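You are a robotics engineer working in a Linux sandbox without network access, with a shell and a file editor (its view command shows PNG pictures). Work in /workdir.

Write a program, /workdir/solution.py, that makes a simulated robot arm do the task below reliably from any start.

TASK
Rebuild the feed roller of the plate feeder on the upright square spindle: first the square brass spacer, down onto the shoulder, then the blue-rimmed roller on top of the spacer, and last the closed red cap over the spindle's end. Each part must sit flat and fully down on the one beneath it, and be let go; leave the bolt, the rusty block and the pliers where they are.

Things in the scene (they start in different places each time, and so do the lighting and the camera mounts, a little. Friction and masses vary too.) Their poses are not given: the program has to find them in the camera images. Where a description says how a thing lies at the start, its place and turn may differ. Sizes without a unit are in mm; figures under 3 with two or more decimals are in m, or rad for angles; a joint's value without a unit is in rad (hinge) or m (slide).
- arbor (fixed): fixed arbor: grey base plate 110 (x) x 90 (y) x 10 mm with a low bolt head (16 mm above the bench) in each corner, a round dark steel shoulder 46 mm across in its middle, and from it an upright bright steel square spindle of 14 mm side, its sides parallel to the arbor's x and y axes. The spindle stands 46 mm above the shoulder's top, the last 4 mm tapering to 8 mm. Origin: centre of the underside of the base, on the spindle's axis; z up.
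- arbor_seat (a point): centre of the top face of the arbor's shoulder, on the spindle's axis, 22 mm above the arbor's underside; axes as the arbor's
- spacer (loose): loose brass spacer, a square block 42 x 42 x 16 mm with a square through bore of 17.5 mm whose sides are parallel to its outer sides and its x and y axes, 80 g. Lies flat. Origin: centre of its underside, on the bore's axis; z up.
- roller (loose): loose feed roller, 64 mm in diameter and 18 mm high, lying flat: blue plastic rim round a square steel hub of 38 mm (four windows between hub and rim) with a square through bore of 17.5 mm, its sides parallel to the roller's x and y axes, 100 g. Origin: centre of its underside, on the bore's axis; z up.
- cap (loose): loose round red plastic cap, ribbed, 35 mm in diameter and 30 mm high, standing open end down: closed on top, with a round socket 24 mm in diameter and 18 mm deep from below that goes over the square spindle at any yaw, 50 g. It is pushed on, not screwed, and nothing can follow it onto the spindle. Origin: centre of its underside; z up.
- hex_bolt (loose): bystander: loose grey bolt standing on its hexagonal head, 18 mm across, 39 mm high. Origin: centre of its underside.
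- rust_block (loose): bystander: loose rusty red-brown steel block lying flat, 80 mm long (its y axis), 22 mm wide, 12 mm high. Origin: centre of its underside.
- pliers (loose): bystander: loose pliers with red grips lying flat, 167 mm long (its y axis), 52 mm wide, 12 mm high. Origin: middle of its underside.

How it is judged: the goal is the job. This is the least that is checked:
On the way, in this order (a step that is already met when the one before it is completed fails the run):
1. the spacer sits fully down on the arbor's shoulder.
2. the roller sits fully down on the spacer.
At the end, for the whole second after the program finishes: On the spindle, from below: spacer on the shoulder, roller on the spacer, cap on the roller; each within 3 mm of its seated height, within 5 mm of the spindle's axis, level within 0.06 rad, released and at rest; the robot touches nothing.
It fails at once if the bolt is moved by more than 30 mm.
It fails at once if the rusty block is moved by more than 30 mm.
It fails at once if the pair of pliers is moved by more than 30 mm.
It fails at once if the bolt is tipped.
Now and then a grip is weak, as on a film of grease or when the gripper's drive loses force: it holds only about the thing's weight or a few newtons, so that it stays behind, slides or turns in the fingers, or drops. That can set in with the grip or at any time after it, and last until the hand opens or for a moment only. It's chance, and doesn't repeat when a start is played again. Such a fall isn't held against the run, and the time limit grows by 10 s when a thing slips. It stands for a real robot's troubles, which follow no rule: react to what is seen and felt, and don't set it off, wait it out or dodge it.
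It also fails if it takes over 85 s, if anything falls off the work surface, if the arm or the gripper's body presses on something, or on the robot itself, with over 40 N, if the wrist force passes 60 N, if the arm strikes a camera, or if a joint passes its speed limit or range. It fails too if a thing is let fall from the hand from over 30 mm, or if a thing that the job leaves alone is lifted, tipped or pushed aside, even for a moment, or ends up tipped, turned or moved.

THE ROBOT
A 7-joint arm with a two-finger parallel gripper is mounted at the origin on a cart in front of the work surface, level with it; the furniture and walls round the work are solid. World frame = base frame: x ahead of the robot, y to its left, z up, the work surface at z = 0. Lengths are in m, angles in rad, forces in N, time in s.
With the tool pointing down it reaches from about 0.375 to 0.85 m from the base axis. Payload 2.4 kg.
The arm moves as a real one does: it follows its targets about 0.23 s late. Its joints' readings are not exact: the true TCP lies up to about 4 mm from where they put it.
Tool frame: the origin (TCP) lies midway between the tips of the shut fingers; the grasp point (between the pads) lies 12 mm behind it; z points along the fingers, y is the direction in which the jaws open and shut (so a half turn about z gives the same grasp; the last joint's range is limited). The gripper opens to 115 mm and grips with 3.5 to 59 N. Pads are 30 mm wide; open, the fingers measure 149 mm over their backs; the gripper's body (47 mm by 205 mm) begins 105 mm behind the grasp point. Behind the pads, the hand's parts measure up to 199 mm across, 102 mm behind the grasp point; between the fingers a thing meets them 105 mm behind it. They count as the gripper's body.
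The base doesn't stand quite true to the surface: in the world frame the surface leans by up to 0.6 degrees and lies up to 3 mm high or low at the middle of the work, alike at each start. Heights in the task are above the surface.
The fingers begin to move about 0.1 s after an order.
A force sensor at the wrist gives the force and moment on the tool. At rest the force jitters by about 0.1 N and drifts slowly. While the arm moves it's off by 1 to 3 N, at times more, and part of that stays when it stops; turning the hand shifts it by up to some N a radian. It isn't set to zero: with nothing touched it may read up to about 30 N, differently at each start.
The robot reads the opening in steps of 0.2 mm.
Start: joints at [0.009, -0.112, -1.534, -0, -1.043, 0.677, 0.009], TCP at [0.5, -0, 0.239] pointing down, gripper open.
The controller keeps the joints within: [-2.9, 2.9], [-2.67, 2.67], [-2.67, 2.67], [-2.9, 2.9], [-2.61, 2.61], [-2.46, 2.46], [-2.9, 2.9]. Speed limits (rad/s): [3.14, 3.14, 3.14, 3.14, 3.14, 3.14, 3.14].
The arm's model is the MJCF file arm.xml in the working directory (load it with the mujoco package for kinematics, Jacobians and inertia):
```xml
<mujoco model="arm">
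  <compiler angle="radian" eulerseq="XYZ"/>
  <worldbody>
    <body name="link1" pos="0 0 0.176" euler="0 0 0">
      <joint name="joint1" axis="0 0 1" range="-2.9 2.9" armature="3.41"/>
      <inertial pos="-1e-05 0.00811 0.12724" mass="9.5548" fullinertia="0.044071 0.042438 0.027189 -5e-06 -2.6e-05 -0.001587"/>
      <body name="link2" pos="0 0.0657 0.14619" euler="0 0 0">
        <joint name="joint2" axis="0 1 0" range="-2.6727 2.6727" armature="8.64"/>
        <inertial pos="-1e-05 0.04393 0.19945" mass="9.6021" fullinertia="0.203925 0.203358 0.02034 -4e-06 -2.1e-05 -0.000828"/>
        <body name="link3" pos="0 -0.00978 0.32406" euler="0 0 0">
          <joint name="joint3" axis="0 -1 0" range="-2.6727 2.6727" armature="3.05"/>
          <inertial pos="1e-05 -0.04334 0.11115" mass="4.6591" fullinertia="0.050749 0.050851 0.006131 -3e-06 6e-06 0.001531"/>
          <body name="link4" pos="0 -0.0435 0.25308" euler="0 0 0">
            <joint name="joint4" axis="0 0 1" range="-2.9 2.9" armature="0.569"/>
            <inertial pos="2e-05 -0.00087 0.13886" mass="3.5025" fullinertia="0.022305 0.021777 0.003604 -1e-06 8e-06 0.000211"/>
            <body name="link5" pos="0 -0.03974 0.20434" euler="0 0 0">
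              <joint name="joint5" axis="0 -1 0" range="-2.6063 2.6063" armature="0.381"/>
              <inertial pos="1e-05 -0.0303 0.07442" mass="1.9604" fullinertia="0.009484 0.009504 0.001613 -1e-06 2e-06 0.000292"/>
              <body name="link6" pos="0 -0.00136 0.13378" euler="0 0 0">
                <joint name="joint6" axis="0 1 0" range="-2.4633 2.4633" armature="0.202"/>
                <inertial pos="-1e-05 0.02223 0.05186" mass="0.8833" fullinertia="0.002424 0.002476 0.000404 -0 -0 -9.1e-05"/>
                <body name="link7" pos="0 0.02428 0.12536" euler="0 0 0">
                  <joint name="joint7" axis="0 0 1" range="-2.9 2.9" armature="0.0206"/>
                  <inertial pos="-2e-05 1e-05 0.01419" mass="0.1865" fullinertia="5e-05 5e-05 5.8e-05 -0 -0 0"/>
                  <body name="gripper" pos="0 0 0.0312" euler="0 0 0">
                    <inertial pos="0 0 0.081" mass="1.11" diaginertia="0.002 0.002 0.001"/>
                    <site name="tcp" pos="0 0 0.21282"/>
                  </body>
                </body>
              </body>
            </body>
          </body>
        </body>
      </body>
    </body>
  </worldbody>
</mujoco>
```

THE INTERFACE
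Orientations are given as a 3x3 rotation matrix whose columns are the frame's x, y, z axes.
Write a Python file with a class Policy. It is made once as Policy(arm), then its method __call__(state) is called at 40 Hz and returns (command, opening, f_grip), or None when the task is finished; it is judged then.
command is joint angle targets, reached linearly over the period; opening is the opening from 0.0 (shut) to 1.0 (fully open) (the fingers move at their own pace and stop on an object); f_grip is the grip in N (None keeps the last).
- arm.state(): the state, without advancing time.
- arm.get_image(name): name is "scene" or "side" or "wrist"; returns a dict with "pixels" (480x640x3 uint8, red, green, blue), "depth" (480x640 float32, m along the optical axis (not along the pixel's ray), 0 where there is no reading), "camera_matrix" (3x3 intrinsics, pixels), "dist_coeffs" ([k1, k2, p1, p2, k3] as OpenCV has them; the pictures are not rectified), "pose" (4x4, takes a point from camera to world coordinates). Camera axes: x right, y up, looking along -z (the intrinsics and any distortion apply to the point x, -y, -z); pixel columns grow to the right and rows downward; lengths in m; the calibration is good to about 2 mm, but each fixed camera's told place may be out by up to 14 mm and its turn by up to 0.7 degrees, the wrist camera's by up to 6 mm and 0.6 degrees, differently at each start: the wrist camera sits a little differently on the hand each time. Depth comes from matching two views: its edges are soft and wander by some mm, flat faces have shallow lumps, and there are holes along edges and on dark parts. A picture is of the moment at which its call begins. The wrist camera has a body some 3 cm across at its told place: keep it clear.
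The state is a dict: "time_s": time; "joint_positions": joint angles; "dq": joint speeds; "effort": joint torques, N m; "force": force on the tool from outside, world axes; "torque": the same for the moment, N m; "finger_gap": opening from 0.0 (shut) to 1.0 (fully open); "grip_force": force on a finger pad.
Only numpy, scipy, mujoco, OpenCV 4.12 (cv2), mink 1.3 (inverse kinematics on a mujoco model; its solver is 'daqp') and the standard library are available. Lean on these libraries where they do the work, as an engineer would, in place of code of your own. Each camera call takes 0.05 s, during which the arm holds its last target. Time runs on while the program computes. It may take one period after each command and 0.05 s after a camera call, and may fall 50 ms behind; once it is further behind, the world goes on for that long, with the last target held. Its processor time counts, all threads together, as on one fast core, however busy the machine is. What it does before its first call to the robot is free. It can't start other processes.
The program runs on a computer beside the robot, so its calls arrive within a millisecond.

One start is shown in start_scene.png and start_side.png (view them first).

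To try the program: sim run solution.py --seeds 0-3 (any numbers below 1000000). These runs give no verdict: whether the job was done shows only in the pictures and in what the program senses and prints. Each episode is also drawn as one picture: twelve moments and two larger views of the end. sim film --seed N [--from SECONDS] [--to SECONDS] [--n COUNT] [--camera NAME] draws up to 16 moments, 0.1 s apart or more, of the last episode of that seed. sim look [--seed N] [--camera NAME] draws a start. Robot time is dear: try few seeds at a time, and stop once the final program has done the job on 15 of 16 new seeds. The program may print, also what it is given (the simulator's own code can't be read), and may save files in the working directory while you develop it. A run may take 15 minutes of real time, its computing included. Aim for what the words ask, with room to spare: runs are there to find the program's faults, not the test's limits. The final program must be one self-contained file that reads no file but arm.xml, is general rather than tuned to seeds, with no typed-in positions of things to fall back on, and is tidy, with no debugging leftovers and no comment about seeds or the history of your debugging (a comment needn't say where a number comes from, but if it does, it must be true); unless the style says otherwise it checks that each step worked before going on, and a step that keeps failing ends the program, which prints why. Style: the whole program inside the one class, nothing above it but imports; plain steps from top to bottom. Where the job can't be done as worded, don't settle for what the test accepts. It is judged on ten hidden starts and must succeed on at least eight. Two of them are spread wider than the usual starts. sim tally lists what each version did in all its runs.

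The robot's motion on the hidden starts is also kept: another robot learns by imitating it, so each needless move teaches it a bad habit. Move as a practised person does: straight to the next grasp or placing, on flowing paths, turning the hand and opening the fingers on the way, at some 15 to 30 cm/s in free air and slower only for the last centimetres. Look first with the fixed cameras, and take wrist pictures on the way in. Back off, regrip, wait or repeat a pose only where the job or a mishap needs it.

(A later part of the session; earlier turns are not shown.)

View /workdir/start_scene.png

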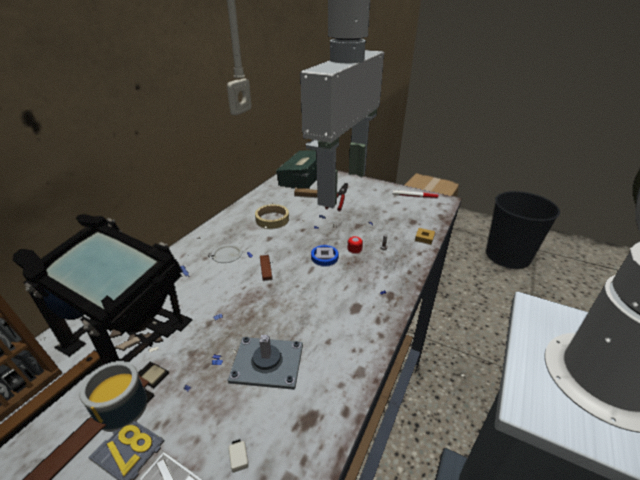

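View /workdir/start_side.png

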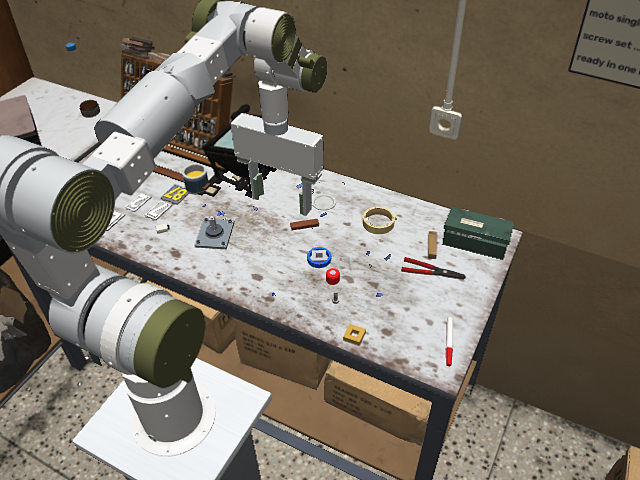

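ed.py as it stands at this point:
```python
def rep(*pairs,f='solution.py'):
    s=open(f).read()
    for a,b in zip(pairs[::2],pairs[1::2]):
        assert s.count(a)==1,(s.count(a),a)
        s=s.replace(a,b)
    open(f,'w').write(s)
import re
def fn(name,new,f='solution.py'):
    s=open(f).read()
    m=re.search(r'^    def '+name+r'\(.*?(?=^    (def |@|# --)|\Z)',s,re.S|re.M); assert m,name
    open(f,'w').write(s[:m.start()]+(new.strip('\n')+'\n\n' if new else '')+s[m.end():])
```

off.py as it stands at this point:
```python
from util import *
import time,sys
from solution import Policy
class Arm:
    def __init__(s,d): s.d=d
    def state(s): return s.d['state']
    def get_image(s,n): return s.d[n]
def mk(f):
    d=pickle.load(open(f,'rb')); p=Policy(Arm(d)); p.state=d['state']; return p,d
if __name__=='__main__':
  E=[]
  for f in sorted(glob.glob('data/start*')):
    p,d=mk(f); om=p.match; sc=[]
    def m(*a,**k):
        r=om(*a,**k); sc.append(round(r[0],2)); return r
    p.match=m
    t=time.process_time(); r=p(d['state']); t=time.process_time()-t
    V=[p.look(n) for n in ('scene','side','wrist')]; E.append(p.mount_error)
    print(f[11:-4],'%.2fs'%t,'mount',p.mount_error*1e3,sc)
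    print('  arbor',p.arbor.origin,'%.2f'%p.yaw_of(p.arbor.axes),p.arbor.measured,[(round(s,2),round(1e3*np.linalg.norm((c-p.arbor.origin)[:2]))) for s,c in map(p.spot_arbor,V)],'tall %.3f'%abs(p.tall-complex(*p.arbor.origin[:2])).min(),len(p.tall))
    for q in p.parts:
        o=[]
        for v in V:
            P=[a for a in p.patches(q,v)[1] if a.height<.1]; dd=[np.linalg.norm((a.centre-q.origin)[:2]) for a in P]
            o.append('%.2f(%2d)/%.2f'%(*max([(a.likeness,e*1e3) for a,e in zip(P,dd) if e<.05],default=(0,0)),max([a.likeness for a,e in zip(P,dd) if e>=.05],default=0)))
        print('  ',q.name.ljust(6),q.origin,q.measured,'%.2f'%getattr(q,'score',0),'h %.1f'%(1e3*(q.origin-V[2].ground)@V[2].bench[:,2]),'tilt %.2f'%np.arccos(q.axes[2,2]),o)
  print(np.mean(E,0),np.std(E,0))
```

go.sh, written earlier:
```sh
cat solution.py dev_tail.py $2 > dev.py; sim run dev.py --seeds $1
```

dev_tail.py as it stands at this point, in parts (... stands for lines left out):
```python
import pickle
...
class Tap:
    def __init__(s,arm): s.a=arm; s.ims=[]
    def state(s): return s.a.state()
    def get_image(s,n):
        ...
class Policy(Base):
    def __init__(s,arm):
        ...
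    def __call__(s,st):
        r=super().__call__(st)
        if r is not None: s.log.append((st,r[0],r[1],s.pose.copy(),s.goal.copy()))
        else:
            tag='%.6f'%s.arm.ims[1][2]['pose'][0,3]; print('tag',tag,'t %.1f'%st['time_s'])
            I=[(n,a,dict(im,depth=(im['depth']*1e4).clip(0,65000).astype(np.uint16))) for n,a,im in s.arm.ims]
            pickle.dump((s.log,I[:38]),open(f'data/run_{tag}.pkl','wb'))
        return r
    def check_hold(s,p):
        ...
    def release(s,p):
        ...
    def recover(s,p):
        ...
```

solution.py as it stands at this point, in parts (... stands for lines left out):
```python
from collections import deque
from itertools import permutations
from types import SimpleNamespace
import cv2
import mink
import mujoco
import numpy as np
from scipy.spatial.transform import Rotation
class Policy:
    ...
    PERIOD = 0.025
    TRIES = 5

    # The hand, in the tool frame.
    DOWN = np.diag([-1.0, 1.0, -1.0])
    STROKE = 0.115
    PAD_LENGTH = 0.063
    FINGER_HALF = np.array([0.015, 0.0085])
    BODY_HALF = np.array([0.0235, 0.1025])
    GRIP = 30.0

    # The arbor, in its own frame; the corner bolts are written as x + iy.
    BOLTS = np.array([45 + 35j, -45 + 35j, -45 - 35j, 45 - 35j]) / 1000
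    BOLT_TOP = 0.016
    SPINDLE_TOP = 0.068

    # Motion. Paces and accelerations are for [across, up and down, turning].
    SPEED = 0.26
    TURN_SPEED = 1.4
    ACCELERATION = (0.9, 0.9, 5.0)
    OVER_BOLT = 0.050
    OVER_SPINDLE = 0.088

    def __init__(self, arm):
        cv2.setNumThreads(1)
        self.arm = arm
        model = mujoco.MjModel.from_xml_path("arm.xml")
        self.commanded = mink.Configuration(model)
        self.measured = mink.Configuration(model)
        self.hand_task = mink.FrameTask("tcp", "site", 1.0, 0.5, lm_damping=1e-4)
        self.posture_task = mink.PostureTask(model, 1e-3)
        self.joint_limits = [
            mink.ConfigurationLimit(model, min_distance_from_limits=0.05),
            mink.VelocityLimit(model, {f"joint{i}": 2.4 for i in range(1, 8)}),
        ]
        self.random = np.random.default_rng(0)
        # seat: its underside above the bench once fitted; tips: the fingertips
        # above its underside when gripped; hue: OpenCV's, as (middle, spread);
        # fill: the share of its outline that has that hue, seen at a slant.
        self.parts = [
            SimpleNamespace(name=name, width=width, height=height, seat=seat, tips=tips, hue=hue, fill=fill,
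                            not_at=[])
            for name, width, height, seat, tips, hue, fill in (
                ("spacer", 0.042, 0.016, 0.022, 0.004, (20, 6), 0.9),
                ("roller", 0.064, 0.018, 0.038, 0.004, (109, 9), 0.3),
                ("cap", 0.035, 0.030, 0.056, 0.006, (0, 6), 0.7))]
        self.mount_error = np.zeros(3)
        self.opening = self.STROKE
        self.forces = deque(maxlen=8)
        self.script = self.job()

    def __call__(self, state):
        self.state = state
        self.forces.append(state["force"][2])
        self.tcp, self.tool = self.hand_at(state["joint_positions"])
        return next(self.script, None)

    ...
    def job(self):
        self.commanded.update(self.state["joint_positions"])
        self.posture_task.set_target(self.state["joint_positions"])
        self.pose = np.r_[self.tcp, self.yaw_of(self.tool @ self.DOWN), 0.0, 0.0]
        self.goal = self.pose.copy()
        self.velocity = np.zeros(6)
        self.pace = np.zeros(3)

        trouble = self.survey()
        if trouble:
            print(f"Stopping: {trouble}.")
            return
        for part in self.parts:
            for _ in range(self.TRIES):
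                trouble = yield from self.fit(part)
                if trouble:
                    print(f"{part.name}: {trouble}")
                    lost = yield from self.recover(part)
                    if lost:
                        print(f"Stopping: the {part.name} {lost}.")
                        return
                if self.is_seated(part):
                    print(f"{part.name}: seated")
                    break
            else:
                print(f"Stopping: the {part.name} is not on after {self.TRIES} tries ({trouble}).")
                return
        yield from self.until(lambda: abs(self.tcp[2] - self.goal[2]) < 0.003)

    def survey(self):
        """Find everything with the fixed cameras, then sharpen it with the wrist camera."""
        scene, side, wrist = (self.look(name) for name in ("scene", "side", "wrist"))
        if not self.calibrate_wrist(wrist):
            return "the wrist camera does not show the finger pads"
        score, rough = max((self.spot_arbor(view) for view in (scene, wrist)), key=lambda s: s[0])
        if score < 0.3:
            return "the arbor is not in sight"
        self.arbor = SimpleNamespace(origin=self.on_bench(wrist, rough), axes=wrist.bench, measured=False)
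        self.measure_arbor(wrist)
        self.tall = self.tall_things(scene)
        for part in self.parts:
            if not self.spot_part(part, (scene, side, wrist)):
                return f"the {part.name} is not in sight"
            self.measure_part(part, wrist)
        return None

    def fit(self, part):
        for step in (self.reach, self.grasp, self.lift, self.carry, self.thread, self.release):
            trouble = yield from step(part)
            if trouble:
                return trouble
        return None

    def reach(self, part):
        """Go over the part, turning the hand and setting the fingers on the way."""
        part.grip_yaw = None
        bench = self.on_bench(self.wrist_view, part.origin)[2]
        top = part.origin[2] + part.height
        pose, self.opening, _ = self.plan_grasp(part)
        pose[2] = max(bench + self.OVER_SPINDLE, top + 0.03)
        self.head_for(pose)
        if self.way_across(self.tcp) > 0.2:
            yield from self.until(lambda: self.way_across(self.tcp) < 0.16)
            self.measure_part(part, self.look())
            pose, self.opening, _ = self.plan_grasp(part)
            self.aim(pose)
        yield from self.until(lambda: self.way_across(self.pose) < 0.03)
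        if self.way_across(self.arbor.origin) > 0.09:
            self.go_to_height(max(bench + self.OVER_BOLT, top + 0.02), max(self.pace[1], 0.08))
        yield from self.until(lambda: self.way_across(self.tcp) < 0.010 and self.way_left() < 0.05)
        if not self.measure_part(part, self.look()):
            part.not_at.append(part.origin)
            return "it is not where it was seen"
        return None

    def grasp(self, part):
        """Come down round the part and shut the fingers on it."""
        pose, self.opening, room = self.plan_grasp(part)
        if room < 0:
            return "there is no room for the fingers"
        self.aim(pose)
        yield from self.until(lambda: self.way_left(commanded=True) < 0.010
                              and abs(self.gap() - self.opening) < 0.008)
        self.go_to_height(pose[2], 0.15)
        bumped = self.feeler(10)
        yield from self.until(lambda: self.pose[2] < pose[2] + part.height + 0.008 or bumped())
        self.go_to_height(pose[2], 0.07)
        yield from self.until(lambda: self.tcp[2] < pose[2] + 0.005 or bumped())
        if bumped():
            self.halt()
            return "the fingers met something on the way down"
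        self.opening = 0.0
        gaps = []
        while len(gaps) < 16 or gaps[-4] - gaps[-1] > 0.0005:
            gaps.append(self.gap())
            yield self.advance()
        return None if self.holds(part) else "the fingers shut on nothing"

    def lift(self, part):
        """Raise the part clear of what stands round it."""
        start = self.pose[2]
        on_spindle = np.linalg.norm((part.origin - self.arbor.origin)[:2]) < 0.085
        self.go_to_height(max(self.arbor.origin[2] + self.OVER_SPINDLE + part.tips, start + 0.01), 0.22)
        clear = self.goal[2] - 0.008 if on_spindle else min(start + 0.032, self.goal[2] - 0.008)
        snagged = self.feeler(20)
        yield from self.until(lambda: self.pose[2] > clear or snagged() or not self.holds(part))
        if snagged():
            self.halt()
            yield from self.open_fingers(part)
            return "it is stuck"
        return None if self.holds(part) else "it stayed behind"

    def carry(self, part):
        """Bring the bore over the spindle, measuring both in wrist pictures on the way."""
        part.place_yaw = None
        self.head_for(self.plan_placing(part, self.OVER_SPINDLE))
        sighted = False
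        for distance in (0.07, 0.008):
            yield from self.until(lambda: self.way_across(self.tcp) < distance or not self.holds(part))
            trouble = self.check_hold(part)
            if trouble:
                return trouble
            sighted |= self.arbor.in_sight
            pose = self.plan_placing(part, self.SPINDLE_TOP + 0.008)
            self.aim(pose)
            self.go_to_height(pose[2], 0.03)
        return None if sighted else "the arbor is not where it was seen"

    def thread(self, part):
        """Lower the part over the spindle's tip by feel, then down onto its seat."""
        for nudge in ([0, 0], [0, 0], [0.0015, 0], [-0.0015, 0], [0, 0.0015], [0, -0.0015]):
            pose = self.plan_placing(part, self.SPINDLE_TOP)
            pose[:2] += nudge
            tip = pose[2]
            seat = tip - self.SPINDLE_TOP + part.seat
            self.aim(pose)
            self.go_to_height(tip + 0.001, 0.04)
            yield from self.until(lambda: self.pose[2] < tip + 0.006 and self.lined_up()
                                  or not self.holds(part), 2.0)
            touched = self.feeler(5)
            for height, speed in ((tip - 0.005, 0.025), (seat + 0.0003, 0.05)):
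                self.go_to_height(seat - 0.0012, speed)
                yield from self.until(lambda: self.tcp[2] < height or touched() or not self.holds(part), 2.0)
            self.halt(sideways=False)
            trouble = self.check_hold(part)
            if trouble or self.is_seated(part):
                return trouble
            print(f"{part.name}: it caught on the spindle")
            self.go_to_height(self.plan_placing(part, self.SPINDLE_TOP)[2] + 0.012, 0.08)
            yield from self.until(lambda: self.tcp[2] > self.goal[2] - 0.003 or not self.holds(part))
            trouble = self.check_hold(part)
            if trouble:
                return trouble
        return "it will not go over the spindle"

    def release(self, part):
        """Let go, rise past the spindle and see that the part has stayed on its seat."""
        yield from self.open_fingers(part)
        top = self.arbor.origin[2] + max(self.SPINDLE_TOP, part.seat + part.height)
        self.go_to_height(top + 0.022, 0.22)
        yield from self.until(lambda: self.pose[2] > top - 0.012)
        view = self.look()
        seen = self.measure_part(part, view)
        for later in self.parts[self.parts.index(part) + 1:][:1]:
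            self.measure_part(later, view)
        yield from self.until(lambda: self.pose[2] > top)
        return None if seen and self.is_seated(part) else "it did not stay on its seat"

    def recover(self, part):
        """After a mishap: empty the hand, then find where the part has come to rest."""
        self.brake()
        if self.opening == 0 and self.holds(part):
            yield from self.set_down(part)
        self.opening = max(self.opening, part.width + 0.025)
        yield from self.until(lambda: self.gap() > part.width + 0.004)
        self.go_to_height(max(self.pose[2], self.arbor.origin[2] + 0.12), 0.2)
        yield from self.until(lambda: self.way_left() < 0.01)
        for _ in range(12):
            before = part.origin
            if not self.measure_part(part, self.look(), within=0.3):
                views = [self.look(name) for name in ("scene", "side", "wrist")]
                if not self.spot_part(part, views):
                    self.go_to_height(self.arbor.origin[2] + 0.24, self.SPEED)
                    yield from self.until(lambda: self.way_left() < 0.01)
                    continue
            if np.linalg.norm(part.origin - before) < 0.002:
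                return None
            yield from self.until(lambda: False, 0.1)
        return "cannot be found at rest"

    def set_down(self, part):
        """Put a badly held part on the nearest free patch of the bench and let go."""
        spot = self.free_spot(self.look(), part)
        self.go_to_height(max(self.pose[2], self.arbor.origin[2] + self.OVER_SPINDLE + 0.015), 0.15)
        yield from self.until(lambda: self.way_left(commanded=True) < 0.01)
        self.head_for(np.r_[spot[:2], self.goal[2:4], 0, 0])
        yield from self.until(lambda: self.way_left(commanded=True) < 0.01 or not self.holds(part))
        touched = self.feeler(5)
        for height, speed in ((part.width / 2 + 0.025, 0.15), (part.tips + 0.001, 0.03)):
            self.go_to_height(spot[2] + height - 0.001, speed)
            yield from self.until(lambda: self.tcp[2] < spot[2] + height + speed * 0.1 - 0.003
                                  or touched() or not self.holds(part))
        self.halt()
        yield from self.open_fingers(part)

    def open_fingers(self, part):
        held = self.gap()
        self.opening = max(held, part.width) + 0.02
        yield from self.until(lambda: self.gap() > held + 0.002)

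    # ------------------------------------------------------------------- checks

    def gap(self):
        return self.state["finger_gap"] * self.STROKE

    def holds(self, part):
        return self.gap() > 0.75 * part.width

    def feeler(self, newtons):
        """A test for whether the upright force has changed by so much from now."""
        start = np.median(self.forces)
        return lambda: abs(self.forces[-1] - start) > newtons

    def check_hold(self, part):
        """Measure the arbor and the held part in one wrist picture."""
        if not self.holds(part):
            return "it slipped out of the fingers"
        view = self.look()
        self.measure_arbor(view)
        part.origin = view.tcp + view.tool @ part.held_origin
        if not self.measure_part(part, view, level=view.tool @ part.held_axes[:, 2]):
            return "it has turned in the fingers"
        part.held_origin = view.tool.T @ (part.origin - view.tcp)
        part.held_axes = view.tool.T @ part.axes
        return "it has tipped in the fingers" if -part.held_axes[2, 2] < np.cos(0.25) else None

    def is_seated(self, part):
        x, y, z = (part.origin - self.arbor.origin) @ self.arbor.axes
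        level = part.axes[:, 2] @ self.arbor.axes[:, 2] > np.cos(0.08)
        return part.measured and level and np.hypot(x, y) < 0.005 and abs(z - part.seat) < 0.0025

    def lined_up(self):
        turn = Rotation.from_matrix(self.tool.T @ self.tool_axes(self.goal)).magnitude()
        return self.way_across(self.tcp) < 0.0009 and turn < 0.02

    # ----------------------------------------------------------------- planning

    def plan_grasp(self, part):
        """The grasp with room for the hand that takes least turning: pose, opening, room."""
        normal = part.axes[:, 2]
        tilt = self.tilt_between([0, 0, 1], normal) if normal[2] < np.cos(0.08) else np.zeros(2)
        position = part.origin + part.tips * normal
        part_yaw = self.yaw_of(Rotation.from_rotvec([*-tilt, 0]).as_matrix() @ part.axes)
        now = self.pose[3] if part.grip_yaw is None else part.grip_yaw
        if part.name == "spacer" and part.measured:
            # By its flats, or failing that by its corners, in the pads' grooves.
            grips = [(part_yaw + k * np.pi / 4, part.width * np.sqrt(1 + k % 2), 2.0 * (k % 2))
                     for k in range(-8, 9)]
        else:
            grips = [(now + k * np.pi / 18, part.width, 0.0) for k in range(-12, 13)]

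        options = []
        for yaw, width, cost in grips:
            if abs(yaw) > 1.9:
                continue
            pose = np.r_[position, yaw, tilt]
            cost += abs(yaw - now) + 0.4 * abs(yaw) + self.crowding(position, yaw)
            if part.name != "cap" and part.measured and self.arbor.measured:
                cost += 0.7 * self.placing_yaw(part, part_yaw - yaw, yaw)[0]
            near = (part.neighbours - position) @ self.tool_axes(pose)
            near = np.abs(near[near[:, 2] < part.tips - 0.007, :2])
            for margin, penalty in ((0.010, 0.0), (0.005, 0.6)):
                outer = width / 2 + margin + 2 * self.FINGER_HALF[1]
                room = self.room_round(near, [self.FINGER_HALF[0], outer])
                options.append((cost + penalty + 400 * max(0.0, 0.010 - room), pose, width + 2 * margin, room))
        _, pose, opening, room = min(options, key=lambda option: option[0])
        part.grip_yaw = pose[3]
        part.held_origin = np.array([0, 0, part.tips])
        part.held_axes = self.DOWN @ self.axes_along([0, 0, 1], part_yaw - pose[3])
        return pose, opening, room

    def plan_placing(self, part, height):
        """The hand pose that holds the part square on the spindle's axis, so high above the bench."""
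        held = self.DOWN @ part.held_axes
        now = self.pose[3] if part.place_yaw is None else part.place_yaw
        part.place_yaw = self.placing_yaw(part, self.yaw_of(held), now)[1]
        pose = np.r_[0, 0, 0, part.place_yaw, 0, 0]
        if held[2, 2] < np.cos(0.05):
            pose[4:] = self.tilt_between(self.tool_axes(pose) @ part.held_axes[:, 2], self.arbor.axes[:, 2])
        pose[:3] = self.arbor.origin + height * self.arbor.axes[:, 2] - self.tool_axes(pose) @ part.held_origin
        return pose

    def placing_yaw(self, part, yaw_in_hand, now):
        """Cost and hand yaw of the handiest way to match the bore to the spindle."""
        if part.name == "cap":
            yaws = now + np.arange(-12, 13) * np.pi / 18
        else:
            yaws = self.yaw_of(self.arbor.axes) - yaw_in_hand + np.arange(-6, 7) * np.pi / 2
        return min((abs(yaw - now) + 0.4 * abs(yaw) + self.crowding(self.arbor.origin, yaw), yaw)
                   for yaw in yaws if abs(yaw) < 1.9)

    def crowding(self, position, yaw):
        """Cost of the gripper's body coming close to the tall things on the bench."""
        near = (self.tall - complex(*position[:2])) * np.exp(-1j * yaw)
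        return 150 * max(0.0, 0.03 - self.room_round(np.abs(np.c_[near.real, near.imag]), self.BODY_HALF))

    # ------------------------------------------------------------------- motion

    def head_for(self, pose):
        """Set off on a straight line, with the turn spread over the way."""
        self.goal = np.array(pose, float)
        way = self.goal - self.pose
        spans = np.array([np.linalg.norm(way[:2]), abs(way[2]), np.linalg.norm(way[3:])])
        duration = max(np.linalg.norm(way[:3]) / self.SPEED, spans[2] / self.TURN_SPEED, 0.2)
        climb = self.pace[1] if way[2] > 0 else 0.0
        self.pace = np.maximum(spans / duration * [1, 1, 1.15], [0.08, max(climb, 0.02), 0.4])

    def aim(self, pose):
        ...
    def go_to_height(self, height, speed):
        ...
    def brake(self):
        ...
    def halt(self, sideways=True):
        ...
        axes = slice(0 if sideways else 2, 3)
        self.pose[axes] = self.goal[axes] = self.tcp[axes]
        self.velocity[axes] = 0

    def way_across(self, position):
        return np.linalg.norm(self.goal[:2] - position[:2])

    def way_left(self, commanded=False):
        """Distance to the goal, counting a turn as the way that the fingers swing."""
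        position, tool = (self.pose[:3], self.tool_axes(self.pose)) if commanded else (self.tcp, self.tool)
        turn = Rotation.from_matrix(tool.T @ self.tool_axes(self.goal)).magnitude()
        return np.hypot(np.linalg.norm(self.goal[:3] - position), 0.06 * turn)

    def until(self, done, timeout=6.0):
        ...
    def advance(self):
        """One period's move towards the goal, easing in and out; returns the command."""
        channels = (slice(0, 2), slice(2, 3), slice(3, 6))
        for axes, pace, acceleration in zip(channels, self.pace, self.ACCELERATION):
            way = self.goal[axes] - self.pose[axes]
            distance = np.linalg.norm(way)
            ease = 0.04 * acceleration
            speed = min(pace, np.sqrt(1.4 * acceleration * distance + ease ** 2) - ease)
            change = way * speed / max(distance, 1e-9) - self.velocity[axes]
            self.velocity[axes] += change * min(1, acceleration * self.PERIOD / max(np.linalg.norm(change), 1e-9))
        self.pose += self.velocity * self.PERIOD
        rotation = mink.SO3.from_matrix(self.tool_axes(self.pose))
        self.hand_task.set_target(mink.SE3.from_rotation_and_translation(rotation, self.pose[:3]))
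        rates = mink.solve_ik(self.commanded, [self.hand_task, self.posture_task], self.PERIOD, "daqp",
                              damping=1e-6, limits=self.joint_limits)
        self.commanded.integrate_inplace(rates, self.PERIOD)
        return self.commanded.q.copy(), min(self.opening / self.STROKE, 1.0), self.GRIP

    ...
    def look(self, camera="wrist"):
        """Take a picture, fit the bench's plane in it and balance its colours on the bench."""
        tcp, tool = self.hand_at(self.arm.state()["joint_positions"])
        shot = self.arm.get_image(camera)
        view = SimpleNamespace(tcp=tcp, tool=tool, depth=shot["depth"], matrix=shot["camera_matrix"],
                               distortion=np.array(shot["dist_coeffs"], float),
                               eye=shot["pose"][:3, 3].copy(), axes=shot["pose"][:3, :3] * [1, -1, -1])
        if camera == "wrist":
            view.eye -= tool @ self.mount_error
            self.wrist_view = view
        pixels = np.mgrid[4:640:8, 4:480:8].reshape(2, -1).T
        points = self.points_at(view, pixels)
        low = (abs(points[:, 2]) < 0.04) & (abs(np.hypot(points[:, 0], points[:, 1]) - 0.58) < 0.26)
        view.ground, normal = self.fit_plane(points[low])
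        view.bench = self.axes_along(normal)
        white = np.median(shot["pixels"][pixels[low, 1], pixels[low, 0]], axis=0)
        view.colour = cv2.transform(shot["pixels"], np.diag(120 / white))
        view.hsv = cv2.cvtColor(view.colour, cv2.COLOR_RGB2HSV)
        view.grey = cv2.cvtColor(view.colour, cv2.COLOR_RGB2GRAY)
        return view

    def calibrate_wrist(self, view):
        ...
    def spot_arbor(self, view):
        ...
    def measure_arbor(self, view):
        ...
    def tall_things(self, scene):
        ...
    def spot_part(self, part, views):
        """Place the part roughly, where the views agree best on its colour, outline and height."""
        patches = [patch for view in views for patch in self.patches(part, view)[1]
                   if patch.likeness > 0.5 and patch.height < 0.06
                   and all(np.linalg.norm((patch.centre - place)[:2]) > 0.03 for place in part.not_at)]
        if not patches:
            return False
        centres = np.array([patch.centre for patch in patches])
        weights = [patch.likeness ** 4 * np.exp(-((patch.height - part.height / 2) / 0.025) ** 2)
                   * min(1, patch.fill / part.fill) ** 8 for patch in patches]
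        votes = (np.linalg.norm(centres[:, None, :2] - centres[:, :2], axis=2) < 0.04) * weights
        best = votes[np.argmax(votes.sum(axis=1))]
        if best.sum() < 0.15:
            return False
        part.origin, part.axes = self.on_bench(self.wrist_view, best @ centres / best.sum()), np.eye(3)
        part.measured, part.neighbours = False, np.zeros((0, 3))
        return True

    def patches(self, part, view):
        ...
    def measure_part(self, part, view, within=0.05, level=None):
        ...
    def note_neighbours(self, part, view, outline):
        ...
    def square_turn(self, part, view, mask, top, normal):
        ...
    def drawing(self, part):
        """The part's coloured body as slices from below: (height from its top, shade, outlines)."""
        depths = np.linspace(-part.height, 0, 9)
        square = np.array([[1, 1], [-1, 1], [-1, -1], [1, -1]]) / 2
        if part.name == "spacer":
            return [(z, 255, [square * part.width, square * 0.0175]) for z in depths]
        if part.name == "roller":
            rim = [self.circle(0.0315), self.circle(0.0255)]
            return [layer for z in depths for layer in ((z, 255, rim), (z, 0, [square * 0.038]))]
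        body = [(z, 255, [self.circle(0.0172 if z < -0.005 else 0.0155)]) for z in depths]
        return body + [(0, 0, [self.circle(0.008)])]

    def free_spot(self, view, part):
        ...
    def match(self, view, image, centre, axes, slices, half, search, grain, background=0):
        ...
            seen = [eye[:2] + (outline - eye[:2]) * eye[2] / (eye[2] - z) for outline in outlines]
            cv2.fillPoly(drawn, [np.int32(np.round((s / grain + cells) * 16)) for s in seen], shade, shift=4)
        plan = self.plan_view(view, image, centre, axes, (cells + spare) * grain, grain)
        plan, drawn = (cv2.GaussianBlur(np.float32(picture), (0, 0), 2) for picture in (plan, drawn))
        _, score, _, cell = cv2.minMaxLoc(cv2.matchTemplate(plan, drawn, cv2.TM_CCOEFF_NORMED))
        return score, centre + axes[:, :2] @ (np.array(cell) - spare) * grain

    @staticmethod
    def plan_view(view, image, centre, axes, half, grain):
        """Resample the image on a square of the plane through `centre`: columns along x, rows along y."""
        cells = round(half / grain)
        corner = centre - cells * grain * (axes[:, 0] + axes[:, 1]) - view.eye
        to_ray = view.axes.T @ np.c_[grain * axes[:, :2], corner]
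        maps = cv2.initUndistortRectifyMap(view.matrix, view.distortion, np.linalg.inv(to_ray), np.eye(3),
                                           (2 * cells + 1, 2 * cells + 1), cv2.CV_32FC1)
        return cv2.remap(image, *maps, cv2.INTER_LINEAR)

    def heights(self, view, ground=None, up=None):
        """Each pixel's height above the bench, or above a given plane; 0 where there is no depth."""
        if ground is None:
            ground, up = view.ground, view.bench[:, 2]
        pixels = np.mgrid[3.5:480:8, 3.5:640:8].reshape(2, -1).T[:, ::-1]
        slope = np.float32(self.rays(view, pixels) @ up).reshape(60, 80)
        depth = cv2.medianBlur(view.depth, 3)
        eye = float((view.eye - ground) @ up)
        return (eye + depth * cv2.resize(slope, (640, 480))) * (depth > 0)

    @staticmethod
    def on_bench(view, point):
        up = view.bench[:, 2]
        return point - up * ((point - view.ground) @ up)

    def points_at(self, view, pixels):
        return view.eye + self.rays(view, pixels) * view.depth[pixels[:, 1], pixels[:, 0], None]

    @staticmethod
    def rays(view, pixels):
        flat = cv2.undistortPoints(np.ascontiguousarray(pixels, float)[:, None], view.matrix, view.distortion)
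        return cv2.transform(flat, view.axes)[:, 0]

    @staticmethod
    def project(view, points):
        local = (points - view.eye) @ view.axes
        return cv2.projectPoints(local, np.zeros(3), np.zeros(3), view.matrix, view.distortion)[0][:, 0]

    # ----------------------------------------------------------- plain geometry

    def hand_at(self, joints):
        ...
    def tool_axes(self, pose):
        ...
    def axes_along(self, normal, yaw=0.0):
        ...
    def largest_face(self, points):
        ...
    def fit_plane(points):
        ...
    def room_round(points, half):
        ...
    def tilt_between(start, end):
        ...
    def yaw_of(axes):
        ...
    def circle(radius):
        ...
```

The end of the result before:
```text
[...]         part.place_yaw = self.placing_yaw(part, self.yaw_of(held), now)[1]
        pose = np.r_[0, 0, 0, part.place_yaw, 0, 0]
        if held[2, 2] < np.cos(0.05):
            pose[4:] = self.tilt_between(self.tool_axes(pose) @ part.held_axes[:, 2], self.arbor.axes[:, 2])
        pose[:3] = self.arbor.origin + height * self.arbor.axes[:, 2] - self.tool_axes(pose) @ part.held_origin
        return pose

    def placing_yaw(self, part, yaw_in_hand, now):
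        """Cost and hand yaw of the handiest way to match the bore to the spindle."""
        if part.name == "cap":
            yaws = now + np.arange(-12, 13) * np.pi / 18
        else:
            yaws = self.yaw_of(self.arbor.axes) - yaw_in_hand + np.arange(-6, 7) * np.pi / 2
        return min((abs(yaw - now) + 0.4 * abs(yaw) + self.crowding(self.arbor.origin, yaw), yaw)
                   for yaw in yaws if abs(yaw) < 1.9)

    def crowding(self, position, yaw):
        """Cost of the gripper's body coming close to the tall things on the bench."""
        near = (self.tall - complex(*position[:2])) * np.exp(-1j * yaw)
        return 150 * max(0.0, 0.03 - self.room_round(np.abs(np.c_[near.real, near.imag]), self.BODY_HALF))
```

```bash
cd /workdir; cp solution.py v1.py; python - <<'E'
from ed import *
fn('fit','''
    def fit(self, part):
        """One try at putting the part on the spindle."""
        for step in (self.reach, self.grasp, self.lift, self.carry, self.thread, self.release):
            trouble = yield from step(part)
            if trouble:
                return trouble
        return None
''')
fn('reach','''
    def reach(self, part):
        """Go over the part, turning the hand and setting the fingers on the way."""
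        part.grip_yaw = None
        bench = self.on_bench(self.wrist_views[-1], part.origin)[2]
        top = self.middle(part)[2] + self.half_height(part, part.axes[2, 2])
        pose, opening, _ = self.plan_grasp(part)
        if np.linalg.norm((pose - self.pose)[:2]) > 0.008 or np.linalg.norm((pose - self.pose)[3:]) > 0.2:
            pose[2] = max(bench + self.OVER_SPINDLE, top + 0.03)
            if self.pose[2] < pose[2]:
                self.go_to_height(pose[2], 0.22)
                yield from self.until(lambda: self.pose[2] > pose[2] - 0.02)
        else:
            pose[2] = min(self.pose[2], top + 0.06)
        self.opening = opening
        self.head_for(pose)
        if self.way_across(self.tcp) > 0.2:
            yield from self.until(lambda: self.way_across(self.tcp) < 0.16)
            self.measure_part(part, self.look())
            pose, self.opening, _ = self.plan_grasp(part)
            self.aim(pose)
        yield from self.until(lambda: self.way_across(self.pose) < 0.03)
        if self.way_across(self.arbor.origin) > 0.09:
            lower = min(self.goal[2], max(bench + self.OVER_BOLT, top + 0.02))
            self.go_to_height(lower, max(self.pace[1], 0.08))
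        yield from self.until(lambda: self.way_across(self.tcp) < 0.010 and self.way_left() < 0.05)
        if self.measure_part(part, self.look()):
            return None

        # A finger may hide it: look once more, with the hand open wide and turned.
        self.opening = self.STROKE
        self.go_to_height(max(bench + self.OVER_SPINDLE, top + 0.03), 0.2)
        yield from self.until(lambda: self.way_left(commanded=True) < 0.02)
        self.aim(self.goal - [0, 0, 0, np.copysign(0.6, self.goal[3]), 0, 0])
        yield from self.until(lambda: self.way_left() < 0.005)
        if self.measure_part(part, self.look()):
            return None
        if not part.handled:
            part.not_at.append(part.origin)
        return "it is not where it was seen"
''')
fn('grasp','''
    def grasp(self, part):
        """Come down round the part and shut the fingers on it."""
        pose, self.opening, room = self.plan_grasp(part)
        if room < -0.002:
            return "there is no room for the fingers"
        self.aim(pose)
        yield from self.until(lambda: self.way_across(self.pose) < 0.005 and self.gap() < self.opening + 0.008
                              and np.linalg.norm((self.goal - self.pose)[3:]) < 0.1)
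        part.handled = True
        self.go_to_height(pose[2], 0.15)
        bumped = self.feeler(10)
        yield from self.until(lambda: self.pose[2] < pose[2] + 0.025 or bumped())
        self.go_to_height(pose[2], 0.08)
        yield from self.until(lambda: self.tcp[2] < pose[2] + 0.005 or bumped())
        if bumped():
            self.halt()
            return "the fingers met something on the way down"
        self.opening = 0.0
        yield from self.until(lambda: self.state["grip_force"] > 2 or not self.holds(part), 1.5)
        yield from self.until(self.fingers_still, 1.0)
        return None if self.holds(part) else "the fingers shut on nothing"
''')
fn('lift','''
    def lift(self, part):
        """Raise the part clear of what stands round it."""
        start = self.goal[2]
        self.go_to_height(max(self.arbor.origin[2] + self.OVER_SPINDLE + self.hang(part), start + 0.01), 0.22)
        by_spindle = self.way_across(self.arbor.origin) < 0.085
        clear = self.goal[2] - 0.008 if by_spindle else min(start + 0.036, self.goal[2] - 0.008)
        snagged = self.feeler(20)
        yield from self.until(lambda: self.pose[2] > clear or snagged() or self.grip_is_weak())
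        if not self.holds(part):
            return "it stayed behind"
        if snagged() or self.grip_is_weak():
            trouble = "it is stuck" if snagged() else "the grip is weak"
            self.halt()
            self.go_to_height(start, 0.05)
            touched = self.feeler(25 if snagged() else 8)
            yield from self.until(lambda: False, 0.2)
            yield from self.until(lambda: self.tcp[2] < start + 0.003 or touched() or not self.holds(part))
            self.halt()
            yield from self.open_fingers(part)
            return trouble
        return "it has to be stood up first" if self.has_fallen(part) else None
''')
fn('carry','''
    def carry(self, part):
        """Bring the bore over the spindle, measuring both in wrist pictures on the way."""
        part.place_yaw = None
        self.head_for(self.plan_placing(part, self.OVER_SPINDLE))
        yield from self.until(lambda: self.way_across(self.tcp) < 0.12 or self.grip_is_weak())
        if self.way_across(self.tcp) > 0.12:
            return "the grip has gone slack"
        sighted = False
        for distance, turn in ((0.07, 0.6), (0.008, 0.06)):
            yield from self.until(lambda: self.way_across(self.tcp) < distance and self.turn_left() < turn
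                                  or not self.holds(part))
            trouble = self.check_hold(part)
            if trouble:
                return trouble
            sighted |= self.arbor.in_sight
            pose = self.plan_placing(part, self.SPINDLE_TOP + 0.008)
            self.aim(pose)
            self.go_to_height(pose[2], 0.03)
        return None if sighted else "the arbor is not where it was seen"
''')
rep('''            trouble = self.check_hold(part)
            if trouble or self.is_seated(part):
''','''            trouble = self.check_hold(part)
            if self.holds(part) and self.is_seated(part):
                return None
            if trouble:
''','''        yield from self.until(lambda: self.pose[2] > top)
''','','''        for later in self.parts[self.parts.index(part) + 1:][:1]:
            self.measure_part(later, view)
''','''        for other in self.parts:
            if not other.handled:
                self.measure_part(other, view)
''','''        yield from self.until(lambda: abs(self.tcp[2] - self.goal[2]) < 0.003)
''','''        self.go_to_height(max(self.goal[2], part.origin[2] + part.height + 0.02), 0.22)
        yield from self.until(lambda: self.way_left() < 0.004)
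''','TRIES = 5','TRIES = 7','not_at=[])','handled=False, not_at=[])',
'''        self.forces = deque(maxlen=8)
''','''        self.forces = deque(maxlen=8)
        self.gaps = deque(maxlen=3)
        self.wrist_views = []
''','''        self.forces.append(state["force"][2])
''','''        self.forces.append(state["force"][2])
        self.gaps.append(self.gap())
''','self.wrist_view = view','self.wrist_views = self.wrist_views[:1] + self.wrist_views[1:][-3:] + [view]',
'self.on_bench(self.wrist_view, best','self.on_bench(self.wrist_views[-1], best',
'''    def feeler(self''','''    def grip_is_weak(self):
        return self.state["grip_force"] < self.GRIP / 3

    def fingers_still(self):
        return max(self.gaps) - min(self.gaps) < 0.0005

    def feeler(self''','''    def lined_up(self):
        turn = Rotation.from_matrix(self.tool.T @ self.tool_axes(self.goal)).magnitude()
        return self.way_across(self.tcp) < 0.0009 and turn < 0.02
''','''    @staticmethod
    def has_fallen(part):
        return part.axes[2, 2] < 0.5

    def lined_up(self):
        return self.way_across(self.tcp) < 0.0009 and self.turn_left() < 0.02
''','''    def way_left(self''','''    def turn_left(self, commanded=False):
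        tool = self.tool_axes(self.pose) if commanded else self.tool
        return Rotation.from_matrix(tool.T @ self.tool_axes(self.goal)).magnitude()

    def way_left(self''','''        position, tool = (self.pose[:3], self.tool_axes(self.pose)) if commanded else (self.tcp, self.tool)
        turn = Rotation.from_matrix(tool.T @ self.tool_axes(self.goal)).magnitude()
        return np.hypot(np.linalg.norm(self.goal[:3] - position), 0.06 * turn)
''','''        position = self.pose[:3] if commanded else self.tcp
        return np.hypot(np.linalg.norm(self.goal[:3] - position), 0.06 * self.turn_left(commanded))
''','''        if not self.measure_part(part, view, level=view.tool @ part.held_axes[:, 2]):''','''        part.axes = view.tool @ part.held_axes
        if not self.measure_part(part, view, held=True):''',
'''            ease = 0.04 * acceleration
''','''            if len(way) == 3:
                # Leaning swings the whole wrist, so it goes slower than turning.
                pace = min(pace, self.LEAN_SPEED * distance / max(np.linalg.norm(way[1:]), 1e-9))
            ease = 0.04 * acceleration
''','''    TURN_SPEED = 1.4
''','''    TURN_SPEED = 1.4
    LEAN_SPEED = 0.7
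''')
fn('recover','''
    def recover(self, part):
        """After a mishap: empty the hand, then find where the part has come to rest."""
        self.brake()
        round_spindle = (self.way_across(self.arbor.origin) < 0.02
                         and self.tcp[2] < self.arbor.origin[2] + self.SPINDLE_TOP + 0.01)
        if self.opening == 0 and (self.holds(part) or not round_spindle):
            yield from self.until(lambda: False, 0.1)
            yield from self.until(lambda: self.fingers_still() or self.gap() < 0.012, 1.0)
            if self.gap() > 0.012:
                yield from self.set_down(part)
        self.opening = max(self.opening, part.width + 0.02)
        yield from self.until(lambda: self.gap() > self.opening - 0.008 and self.way_left() < 0.01, 3.0)

        places = []
        for _ in range(10):
            if (self.measure_part(part, self.look(), within=0.3)
                    or self.spot_part(part, [self.look("scene"), self.look("side"), self.wrist_views[-1]])):
                places.append(self.middle(part))
                if len(places) > 1 and np.linalg.norm(places[-1] - places[-2]) < 0.003:
                    break
                yield from self.until(lambda: False, 0.2)
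            else:
                self.go_to_height(self.arbor.origin[2] + 0.24, self.SPEED)
                yield from self.until(lambda: self.tcp[2] > self.goal[2] - 0.15)
                self.opening = self.STROKE
                yield from self.until(lambda: self.way_left() < 0.01)
                yield self.advance()
        return None if places else "cannot be found"
''')
fn('set_down','''
    def set_down(self, part):
        """Put the held part on the nearest free patch of bench, a fallen one turned towards upright."""
        self.look()
        spot = self.free_spot(part)
        pose = np.r_[spot[:2], self.goal[2:4], 0, 0]
        if self.has_fallen(part):
            # Lean sideways, away from the arbor, with the camera on the upper side.
            side = np.sign(np.cross(spot, self.arbor.origin)[2])
            pose[3] = np.arctan2(spot[1], spot[0]) + side * np.pi / 2
            pose[4:] = self.lean(pose[3], -0.96)
        if self.way_across(spot) > 0.015 or self.has_fallen(part):
            by_spindle = self.way_across(self.arbor.origin) < 0.15
            over = self.OVER_SPINDLE if by_spindle else self.OVER_BOLT + 0.01
            pose[2] = max(pose[2], spot[2] + over + self.hang(part))
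            self.go_to_height(pose[2], 0.15)
            yield from self.until(lambda: self.pose[2] > pose[2] - 0.012)
        self.head_for(pose)
        yield from self.until(lambda: self.way_left(commanded=True) < 0.012 or self.gap() < 0.012)
        rest = spot[2] + max(self.hang(part), self.FINGER_HALF[0] * np.sin(np.linalg.norm(pose[4:])))
        self.go_to_height(min(self.pose[2], rest + 0.015), 0.18)
        touched = self.feeler(8)
        yield from self.until(lambda: self.pose[2] < rest + 0.018 or touched() or self.gap() < 0.012)
        self.go_to_height(rest - 0.001, 0.035)
        yield from self.until(lambda: self.tcp[2] < rest + 0.001 or touched() or self.gap() < 0.012)
        if self.gap() < 0.012:
            self.brake()
            self.halt(sideways=False)
            return
        self.halt()
        yield from self.open_fingers(part)
        part.origin, part.neighbours = spot, np.zeros((0, 3))
        if self.has_fallen(part):
            yield from self.until(lambda: self.gap() > self.opening - 0.003)
            self.go_to_height(spot[2] + self.OVER_SPINDLE, 0.15)
            yield from self.until(lambda: self.pose[2] > spot[2] + self.OVER_BOLT)
            self.aim(np.r_[pose[:4], 0, 0])
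''')
fn('plan_grasp','''
    def plan_grasp(self, part):
        """The grasp with room for the hand that takes least turning: pose, opening, room."""
        now = self.pose[3] if part.grip_yaw is None else part.grip_yaw
        bench = self.on_bench(self.wrist_views[-1], part.origin)[2]
        raised = part.neighbours[part.neighbours[:, 2] > bench + 0.007]
        options = []
        for pose, width, cost in (self.fallen_grips if self.has_fallen(part) else self.upright_grips)(part, now):
            cost += abs(pose[3] - now) + self.crowding(pose[:3], pose[3])
            tool = self.tool_axes(pose)
            near = (raised - pose[:3]) @ tool
            near = np.abs(near[near[:, 2] < 0, :2])
            for margin, penalty in ((0.010, 0.0), (0.005, 0.6)):
                half = [self.FINGER_HALF[0], width / 2 + margin + 2 * self.FINGER_HALF[1]]
                room = self.room_round(near, half)
                under = min(pose[2] - abs(tool[2, :2]) @ half - bench, 0) if part.handled else 0
                total = cost + penalty + 400 * max(0.0, 0.010 - room) - 2000 * under
                options.append((total, pose, width + 2 * margin, room))
        _, pose, opening, room = min(options, key=lambda option: option[0])
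        part.grip_yaw = pose[3]
        part.held_origin = (part.origin - pose[:3]) @ self.tool_axes(pose)
        part.held_axes = self.tool_axes(pose).T @ part.axes
        return pose, opening, room

    def upright_grips(self, part, now):
        """Ways to grip a part along its axis: (pose, width between the pads, cost)."""
        normal = part.axes[:, 2]
        leaning = part.handled and normal[2] < np.cos(0.08)
        tilt = self.tilt_between([0, 0, 1], normal) if leaning else np.zeros(2)
        part_yaw = self.yaw_of(part.axes)
        if part.name == "spacer" and part.measured:
            # By its flats, or failing that across its corners.
            turns = [(part_yaw + k * np.pi / 4, part.width * np.sqrt(1 + k % 2), 2.5 * (k % 2))
                     for k in range(-8, 9)]
        else:
            turns = [(now + k * np.pi / 18, part.width, 0.0) for k in range(-18, 19)]
        grips = []
        for yaw, width, cost in turns:
            if abs(yaw) > self.MOST_YAW:
                continue
            cost += 0.4 * abs(yaw)
            if part.name != "cap" and part.measured and self.arbor.measured:
                cost += 0.7 * self.placing_yaw(part, part_yaw - yaw, yaw)[0]
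            for tips, penalty in ((part.tips, 0.0), (0.65 * part.height, 3.0)):
                grips.append((np.r_[part.origin + tips * normal, yaw, tilt], width, cost + penalty))
        return grips

    def fallen_grips(self, part, now):
        """Ways to grip a fallen part so that leaning the hand back gives it a quarter turn."""
        middle = self.middle(part)
        bearing = np.arctan2(middle[1], middle[0])
        if part.axes[2, 2] < -0.5:
            middle[2] += 0.005
            turns = [(k * np.pi / 6, 0.55, abs(abs(k) - 3)) for k in range(-4, 5)]
        else:
            towards_top = np.angle(complex(*part.axes[:2, 2]) * np.exp(-1j * bearing))
            ends = [towards_top] + [towards_top - np.copysign(np.pi, towards_top)] * (part.name != "cap")
            turns = [(np.clip(end, -2.75, 2.75), 0.26, 0.0) for end in ends]
        grips = []
        for turn, lean, cost in turns:
            pose = np.r_[middle, bearing + turn, self.lean(bearing + turn, lean)]
            pose[:3] += 0.007 * self.tool_axes(pose)[:, 2]
            grips.append((pose, part.width, cost))
        return grips
''')
rep('for yaw in yaws if abs(yaw) < 1.9)','for yaw in yaws if abs(yaw) < self.MOST_YAW)','''    GRIP = 30.0
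''','''    GRIP = 30.0
    MOST_YAW = 1.9
''','(self.fallen_grips if self.has_fallen(part) else self.upright_grips)(part, now):','grips:',
'''        options = []
        for pose, width''','''        grips = self.fallen_grips(part) if self.has_fallen(part) else self.upright_grips(part, now)
        options = []
        for pose, width''','def fallen_grips(self, part, now)','def fallen_grips(self, part)',
'''    # ------------------------------------------------------------------- motion
''','''    def hang(self, part):
        """How far the held part will reach below the fingertips at the goal."""
        up = self.tool_axes(self.goal)[2]
        upright = up @ part.held_axes[:, 2]
        return self.half_height(part, upright) - up @ part.held_origin - upright * part.height / 2

    # ------------------------------------------------------------------- motion
''','''    @staticmethod
    def tilt_between''','''    @staticmethod
    def middle(part):
        return part.origin + part.axes[:, 2] * part.height / 2

    @staticmethod
    def half_height(part, upright):
        """Half the part's height when the cosine of its lean is `upright`."""
        return (part.height * abs(upright) + part.width * np.sqrt(max(0.0, 1 - upright ** 2))) / 2

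    @staticmethod
    def lean(yaw, angle):
        """The tilt that leans the hand by `angle` towards its camera's side."""
        return angle * np.array([-np.sin(yaw), np.cos(yaw)])

    @staticmethod
    def tilt_between''')
fn('measure_part','''
    def measure_part(self, part, view, within=0.05, held=False):
        """Place the part finely in a wrist picture; says whether it was recognised."""
        mask, patches = self.patches(part, view)
        patches = [patch for patch in patches if np.linalg.norm((patch.centre - part.origin)[:2]) < within]
        patch = max(patches, key=lambda patch: patch.likeness, default=None)
        if patch is None or patch.likeness < 0.3:
            return False
        inside = cv2.fillConvexPoly(np.zeros_like(mask), patch.hull, 1)
        pixels = np.argwhere(cv2.erode(inside, np.ones((5, 5))) & (view.depth > 0))[:, ::-1]
        if len(pixels) < 100:
            return False
        points = self.points_at(view, pixels[::len(pixels) // 1200 + 1])
        level = (part.axes if held else view.bench)[:, 2]
        fits = [self.fit_upright(part, view, mask, patch, points, level)]
        if fits[0][0] < 0.93 and part.handled and not held:
            fits.append(self.fit_fallen(part, view, mask, patch, points))
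        score, origin, axes = max(fits, key=lambda fit: fit[0])
        part.score = score
        if score < 0.8:
            return False
        part.origin, part.axes, part.measured = origin, axes, True
        if not held:
            self.note_neighbours(part, view, inside)
        return True

    def fit_upright(self, part, view, mask, patch, points, level):
        """Score, origin and axes of the part standing: its top by depth, its axis by its outline."""
        face, normal = self.largest_face(points)
        sight = patch.centre - view.eye
        # A lean within the depth's noise, which grows with distance, is taken as none.
        if normal @ level > np.cos(0.35 * np.linalg.norm(sight)):
            normal = level
        if normal[2] < 0.7 or sight @ normal > -0.05:
            return 0.0, None, None
        middle = view.eye + sight * ((face - view.eye) @ normal - part.height / 2) / (sight @ normal)
        top = middle + normal * part.height / 2
        axes = self.axes_along(normal, self.square_turn(part, view, mask, top, normal))
        score, top = self.match(view, mask, top, axes, self.drawing(part), half=part.width * 0.6 + 0.008,
                                search=0.006, grain=0.0003)
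        # Only the cap's closed end has a pale disc.
        if part.name == "cap" and self.plan_view(view, mask, top, axes, 0.004, 0.001).mean() > 100:
            score = 0.0
        return score, top - normal * part.height, axes

    def fit_fallen(self, part, view, mask, patch, points):
        """Score, origin and axes of the part lying on its side, or of the cap upside down."""
        ring = self.SQUARE * part.width if part.name == "spacer" else self.circle(part.width / 2)
        profile = [(1, -0.5), (1, 0.3), (0.87 if part.name == "cap" else 1, 0.5)]
        body = np.vstack([np.c_[ring * size, np.full(len(ring), z * part.height)] for size, z in profile])
        disc = np.c_[self.circle(0.008), np.full(32, part.height / 2)]
        sight = patch.centre - view.eye
        top = np.percentile(points[:, 2], 95)

        def fit(heading, lean=np.pi / 2):
            axes = Rotation.from_euler("yz", [lean, heading]).as_matrix()
            way = sight * (top - self.half_height(part, axes[2, 2]) - view.eye[2]) / sight[2]
            outline, spot = (rays[:, :2] * way[2] / rays[:, 2:] - way[:2]
                             for rays in (way + body @ axes.T, way + disc @ axes.T))
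            slices = [(0, 255, [cv2.convexHull(np.float32(outline))[:, 0]])]
            if part.name == "cap" and way @ axes[:, 2] < -part.height / 2:
                slices.append((0, 0, [spot]))
            score, middle = self.match(view, mask, view.eye + way, np.eye(3), slices,
                                       half=part.width * 0.6 + 0.008, search=0.004, grain=0.0005)
            return score, middle - axes[:, 2] * part.height / 2, axes

        rough = max(np.arange(24) * np.pi / 12, key=lambda heading: fit(heading)[0])
        fits = [fit(rough + change) for change in np.linspace(-0.15, 0.15, 7)]
        if part.name == "cap":
            fits.append(fit(0.0, np.pi))
        best = max(fits, key=lambda fit: fit[0])
        return best if best[0] > (0.9 if part.name == "cap" else 0.8) else (0.0, None, None)
''')
fn('free_spot','''
    def free_spot(self, part):
        """The nearest patch of bench that the wrist camera has seen bare, with room for the fingers."""
        centre = self.on_bench(self.wrist_views[-1], self.goal[:3])
        bare = False
        for view in self.wrist_views:
            flat = np.float32((abs(self.heights(view)) < 0.007) & (cv2.medianBlur(view.depth, 3) > 0))
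            bare = bare | (self.plan_view(view, flat, self.on_bench(view, centre), view.bench, 0.32, 0.004) > 0.5)
        room = cv2.distanceTransform(np.uint8(bare), cv2.DIST_L2, 5) * 0.004
        y, x = np.mgrid[-80:81, -80:81] * 0.004
        wanted, band = (0.055, 0.06) if self.has_fallen(part) else (0.035, 0.15)
        cost = np.hypot(x, y) + 10 * np.maximum(0, part.width / 2 + wanted - room)
        cost += abs(np.hypot(centre[0] + x, centre[1] + y) - 0.52) > band
        best = np.argmin(cost)
        return self.on_bench(self.wrist_views[-1], centre + [x.flat[best], y.flat[best], 0])
''')
rep('''        square = np.array([[1, 1], [-1, 1], [-1, -1], [1, -1]]) / 2
''','','[square * part.width, square * 0.0175]','[self.SQUARE * part.width, self.SQUARE * 0.0175]','[square * 0.038]','[self.SQUARE * 0.038]',
'''    TRIES = 7
''','''    TRIES = 7
    SQUARE = np.array([[1, 1], [-1, 1], [-1, -1], [1, -1]]) / 2
''')
rep("I[:38]","I[:3]+[i for i in I[3:] if i[0]=='wrist'][-36:]",f='dev_tail.py')
E
cat > off5.py <<'E'
from off import *
tag=sys.argv[1]; k=int(sys.argv[2]); a,b=map(float,sys.argv[3:5])
log,ims=pickle.load(open(f'data/run_{tag}.pkl','rb'))
for n,st,im in ims: im['depth']=im['depth'].astype(np.float32)/1e4
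d={n:im for n,st,im in ims[:3]}; d['state']=ims[2][1]; p=Policy(Arm(d)); p(d['state']); q=p.parts[k]; q.handled=True
for n,st,im in ims[2:]:
    if n!='wrist' or not a<st['time_s']<b: continue
    d['state']=st; d['wrist']=im; v=p.look(); t=time.process_time(); q.score=0; ok=p.measure_part(q,v,within=1); q.grip_yaw=None
    print('%.2f'%st['time_s'],ok,'%.3f'%q.score,p.middle(q),q.axes[:,2],'%.2f'%(time.process_time()-t),p.plan_grasp(q))
E
python off5.py -0.411927 2 32 40; python off5.py -0.419947 2 16.8 19
cat > inj.json <<'E'
{"-0.419925":{"cap":["carry",110]},
 "-0.411927":{"spacer":["lift",99],"cap":["carry",230]}}
E
sh go.sh 3,4 inj_tail.py | grep -v " rel "
```

```text
32.58 False 0.000 [ 0.6025 -0.1152  0.0149] [ 0.0085 -0.0128  0.9999] 0.04 (array([ 0.6024, -0.1151,  0.0059, -0.0028,  0.    ,  0.    ]), 0.05500000000000001, np.float64(1.0))
32.73 False 0.000 [ 0.6025 -0.1152  0.0149] [ 0.0085 -0.0128  0.9999] 0.05 (array([ 0.6024, -0.1151,  0.0059, -0.0028,  0.    ,  0.    ]), 0.05500000000000001, np.float64(1.0))
32.80 False 0.000 [ 0.6025 -0.1152  0.0149] [ 0.0085 -0.0128  0.9999] 0.05 (array([ 0.6024, -0.1151,  0.0059, -0.0028,  0.    ,  0.    ]), 0.05500000000000001, np.float64(1.0))
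32.95 False 0.000 [ 0.6025 -0.1152  0.0149] [ 0.0085 -0.0128  0.9999] 0.04 (array([ 0.6024, -0.1151,  0.0059, -0.0028,  0.    ,  0.    ]), 0.05500000000000001, np.float64(1.0))
33.73 True 0.996 [0.4949 0.1027 0.0178] [ 0.  0. -1.] 0.05 (array([ 0.4961,  0.1061,  0.0169, -1.8899,  0.5222, -0.1725]), 0.05500000000000001, np.float64(0.024458892462976743))
16.90 False 0.000 [ 0.4863 -0.0437  0.0169] [ 0.0086 -0.014   0.9999] 0.04 (array([ 0.4863, -0.0436,  0.0079, -0.0028,  0.    ,  0.    ]), 0.05500000000000001, np.float64(1.0))
16.95 False 0.000 [ 0.4863 -0.0437  0.0169] [ 0.0086 -0.014   0.9999] 0.05 (array([ 0.4863, -0.0436,  0.0079, -0.0028,  0.    ,  0.    ]), 0.05500000000000001, np.float64(1.0))
18.10 True 0.981 [0.5128 0.0963 0.0777] [-0.0685 -0.5283  0.8463] 0.01 (array([ 0.5134,  0.1011,  0.0701, -0.0028,  0.5572, -0.0722]), 0.05500000000000001, np.float64(1.0))
18.23 True 0.981 [0.5127 0.0964 0.0776] [-0.0592 -0.5346  0.843 ] 0.01 (array([ 0.5132,  0.1012,  0.07  , -0.0028,  0.5645, -0.0625]), 0.05500000000000001, np.float64(1.0))
18.27 True 0.980 [0.5124 0.0965 0.0776] [-0.0478 -0.5315  0.8457] 0.01 (array([ 0.5128,  0.1013,  0.07  , -0.0028,  0.5606, -0.0504]), 0.05500000000000001, np.float64(1.0))
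seed 3: ran (35.01 s, 0.11 s of it while the program computed)
  peaks (forces smoothed over 0.04 s; joint_speed as a share of its limit): {'wrist_N': 8.92, 'joint_speed': 0.3}
  printed:
      7.68 released [ 1.1 -0.2 22. ]
    spacer: seated
      14.86 released [ 0.3 -0.  37.3]
    roller: seated
      17.71 INJECT carry 110
    cap: it slipped out of the fingers
      18.26 recover gap 25.1 F 0.0 [508.1 102.9 100.8]
      19.31 found [517.5 -20.3   1.3] False [  0.   0. 100.]
    cap: it has to be stood up first
      22.78 recover gap 33.9 F 30.0 [509.9 -20.2  15. ]
      28.36 found [498.5 -92.    2.7] True [  0.8  -0.9 100. ]
      33.06 released [ 0.5 -0.3 56.2]
    cap: seated
    tag -0.419925 t 33.7
seed 4: ran (27.35 s, 0.12 s of it while the program computed)
  peaks (forces smoothed over 0.04 s; joint_speed as a share of its limit): {'wrist_N': 5.08, 'joint_speed': 0.33}
  printed:
      2.26 INJECT lift 99
    spacer: the grip is weak
      2.76 recover gap 46.1 F 0.0 [515.  -50.9   6.7]
      3.06 found [515.4 -51.4   2.5] True [  0.6  -1.4 100. ]
      7.66 released [-0.4 -0.1 22. ]
    spacer: seated
      15.43 released [ 0.3  0.4 37.5]
    roller: seated
      19.23 INJECT carry 230
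    cap: the grip has gone slack
      19.36 recover gap 35.2 F 4.6 [576.5 -19.1 100.4]
      20.61 found [535.   12.3   1.9] True [  0.7  -1.5 100. ]
      25.38 released [ 0.4 -0.5 56.3]
    cap: seated
    tag -0.411927 t 26.0
seed 3 drawn, picture: /workdir/pics/film_36_3.png
seed 4 drawn, picture: /workdir/pics/film_36_4.png
2 run
```

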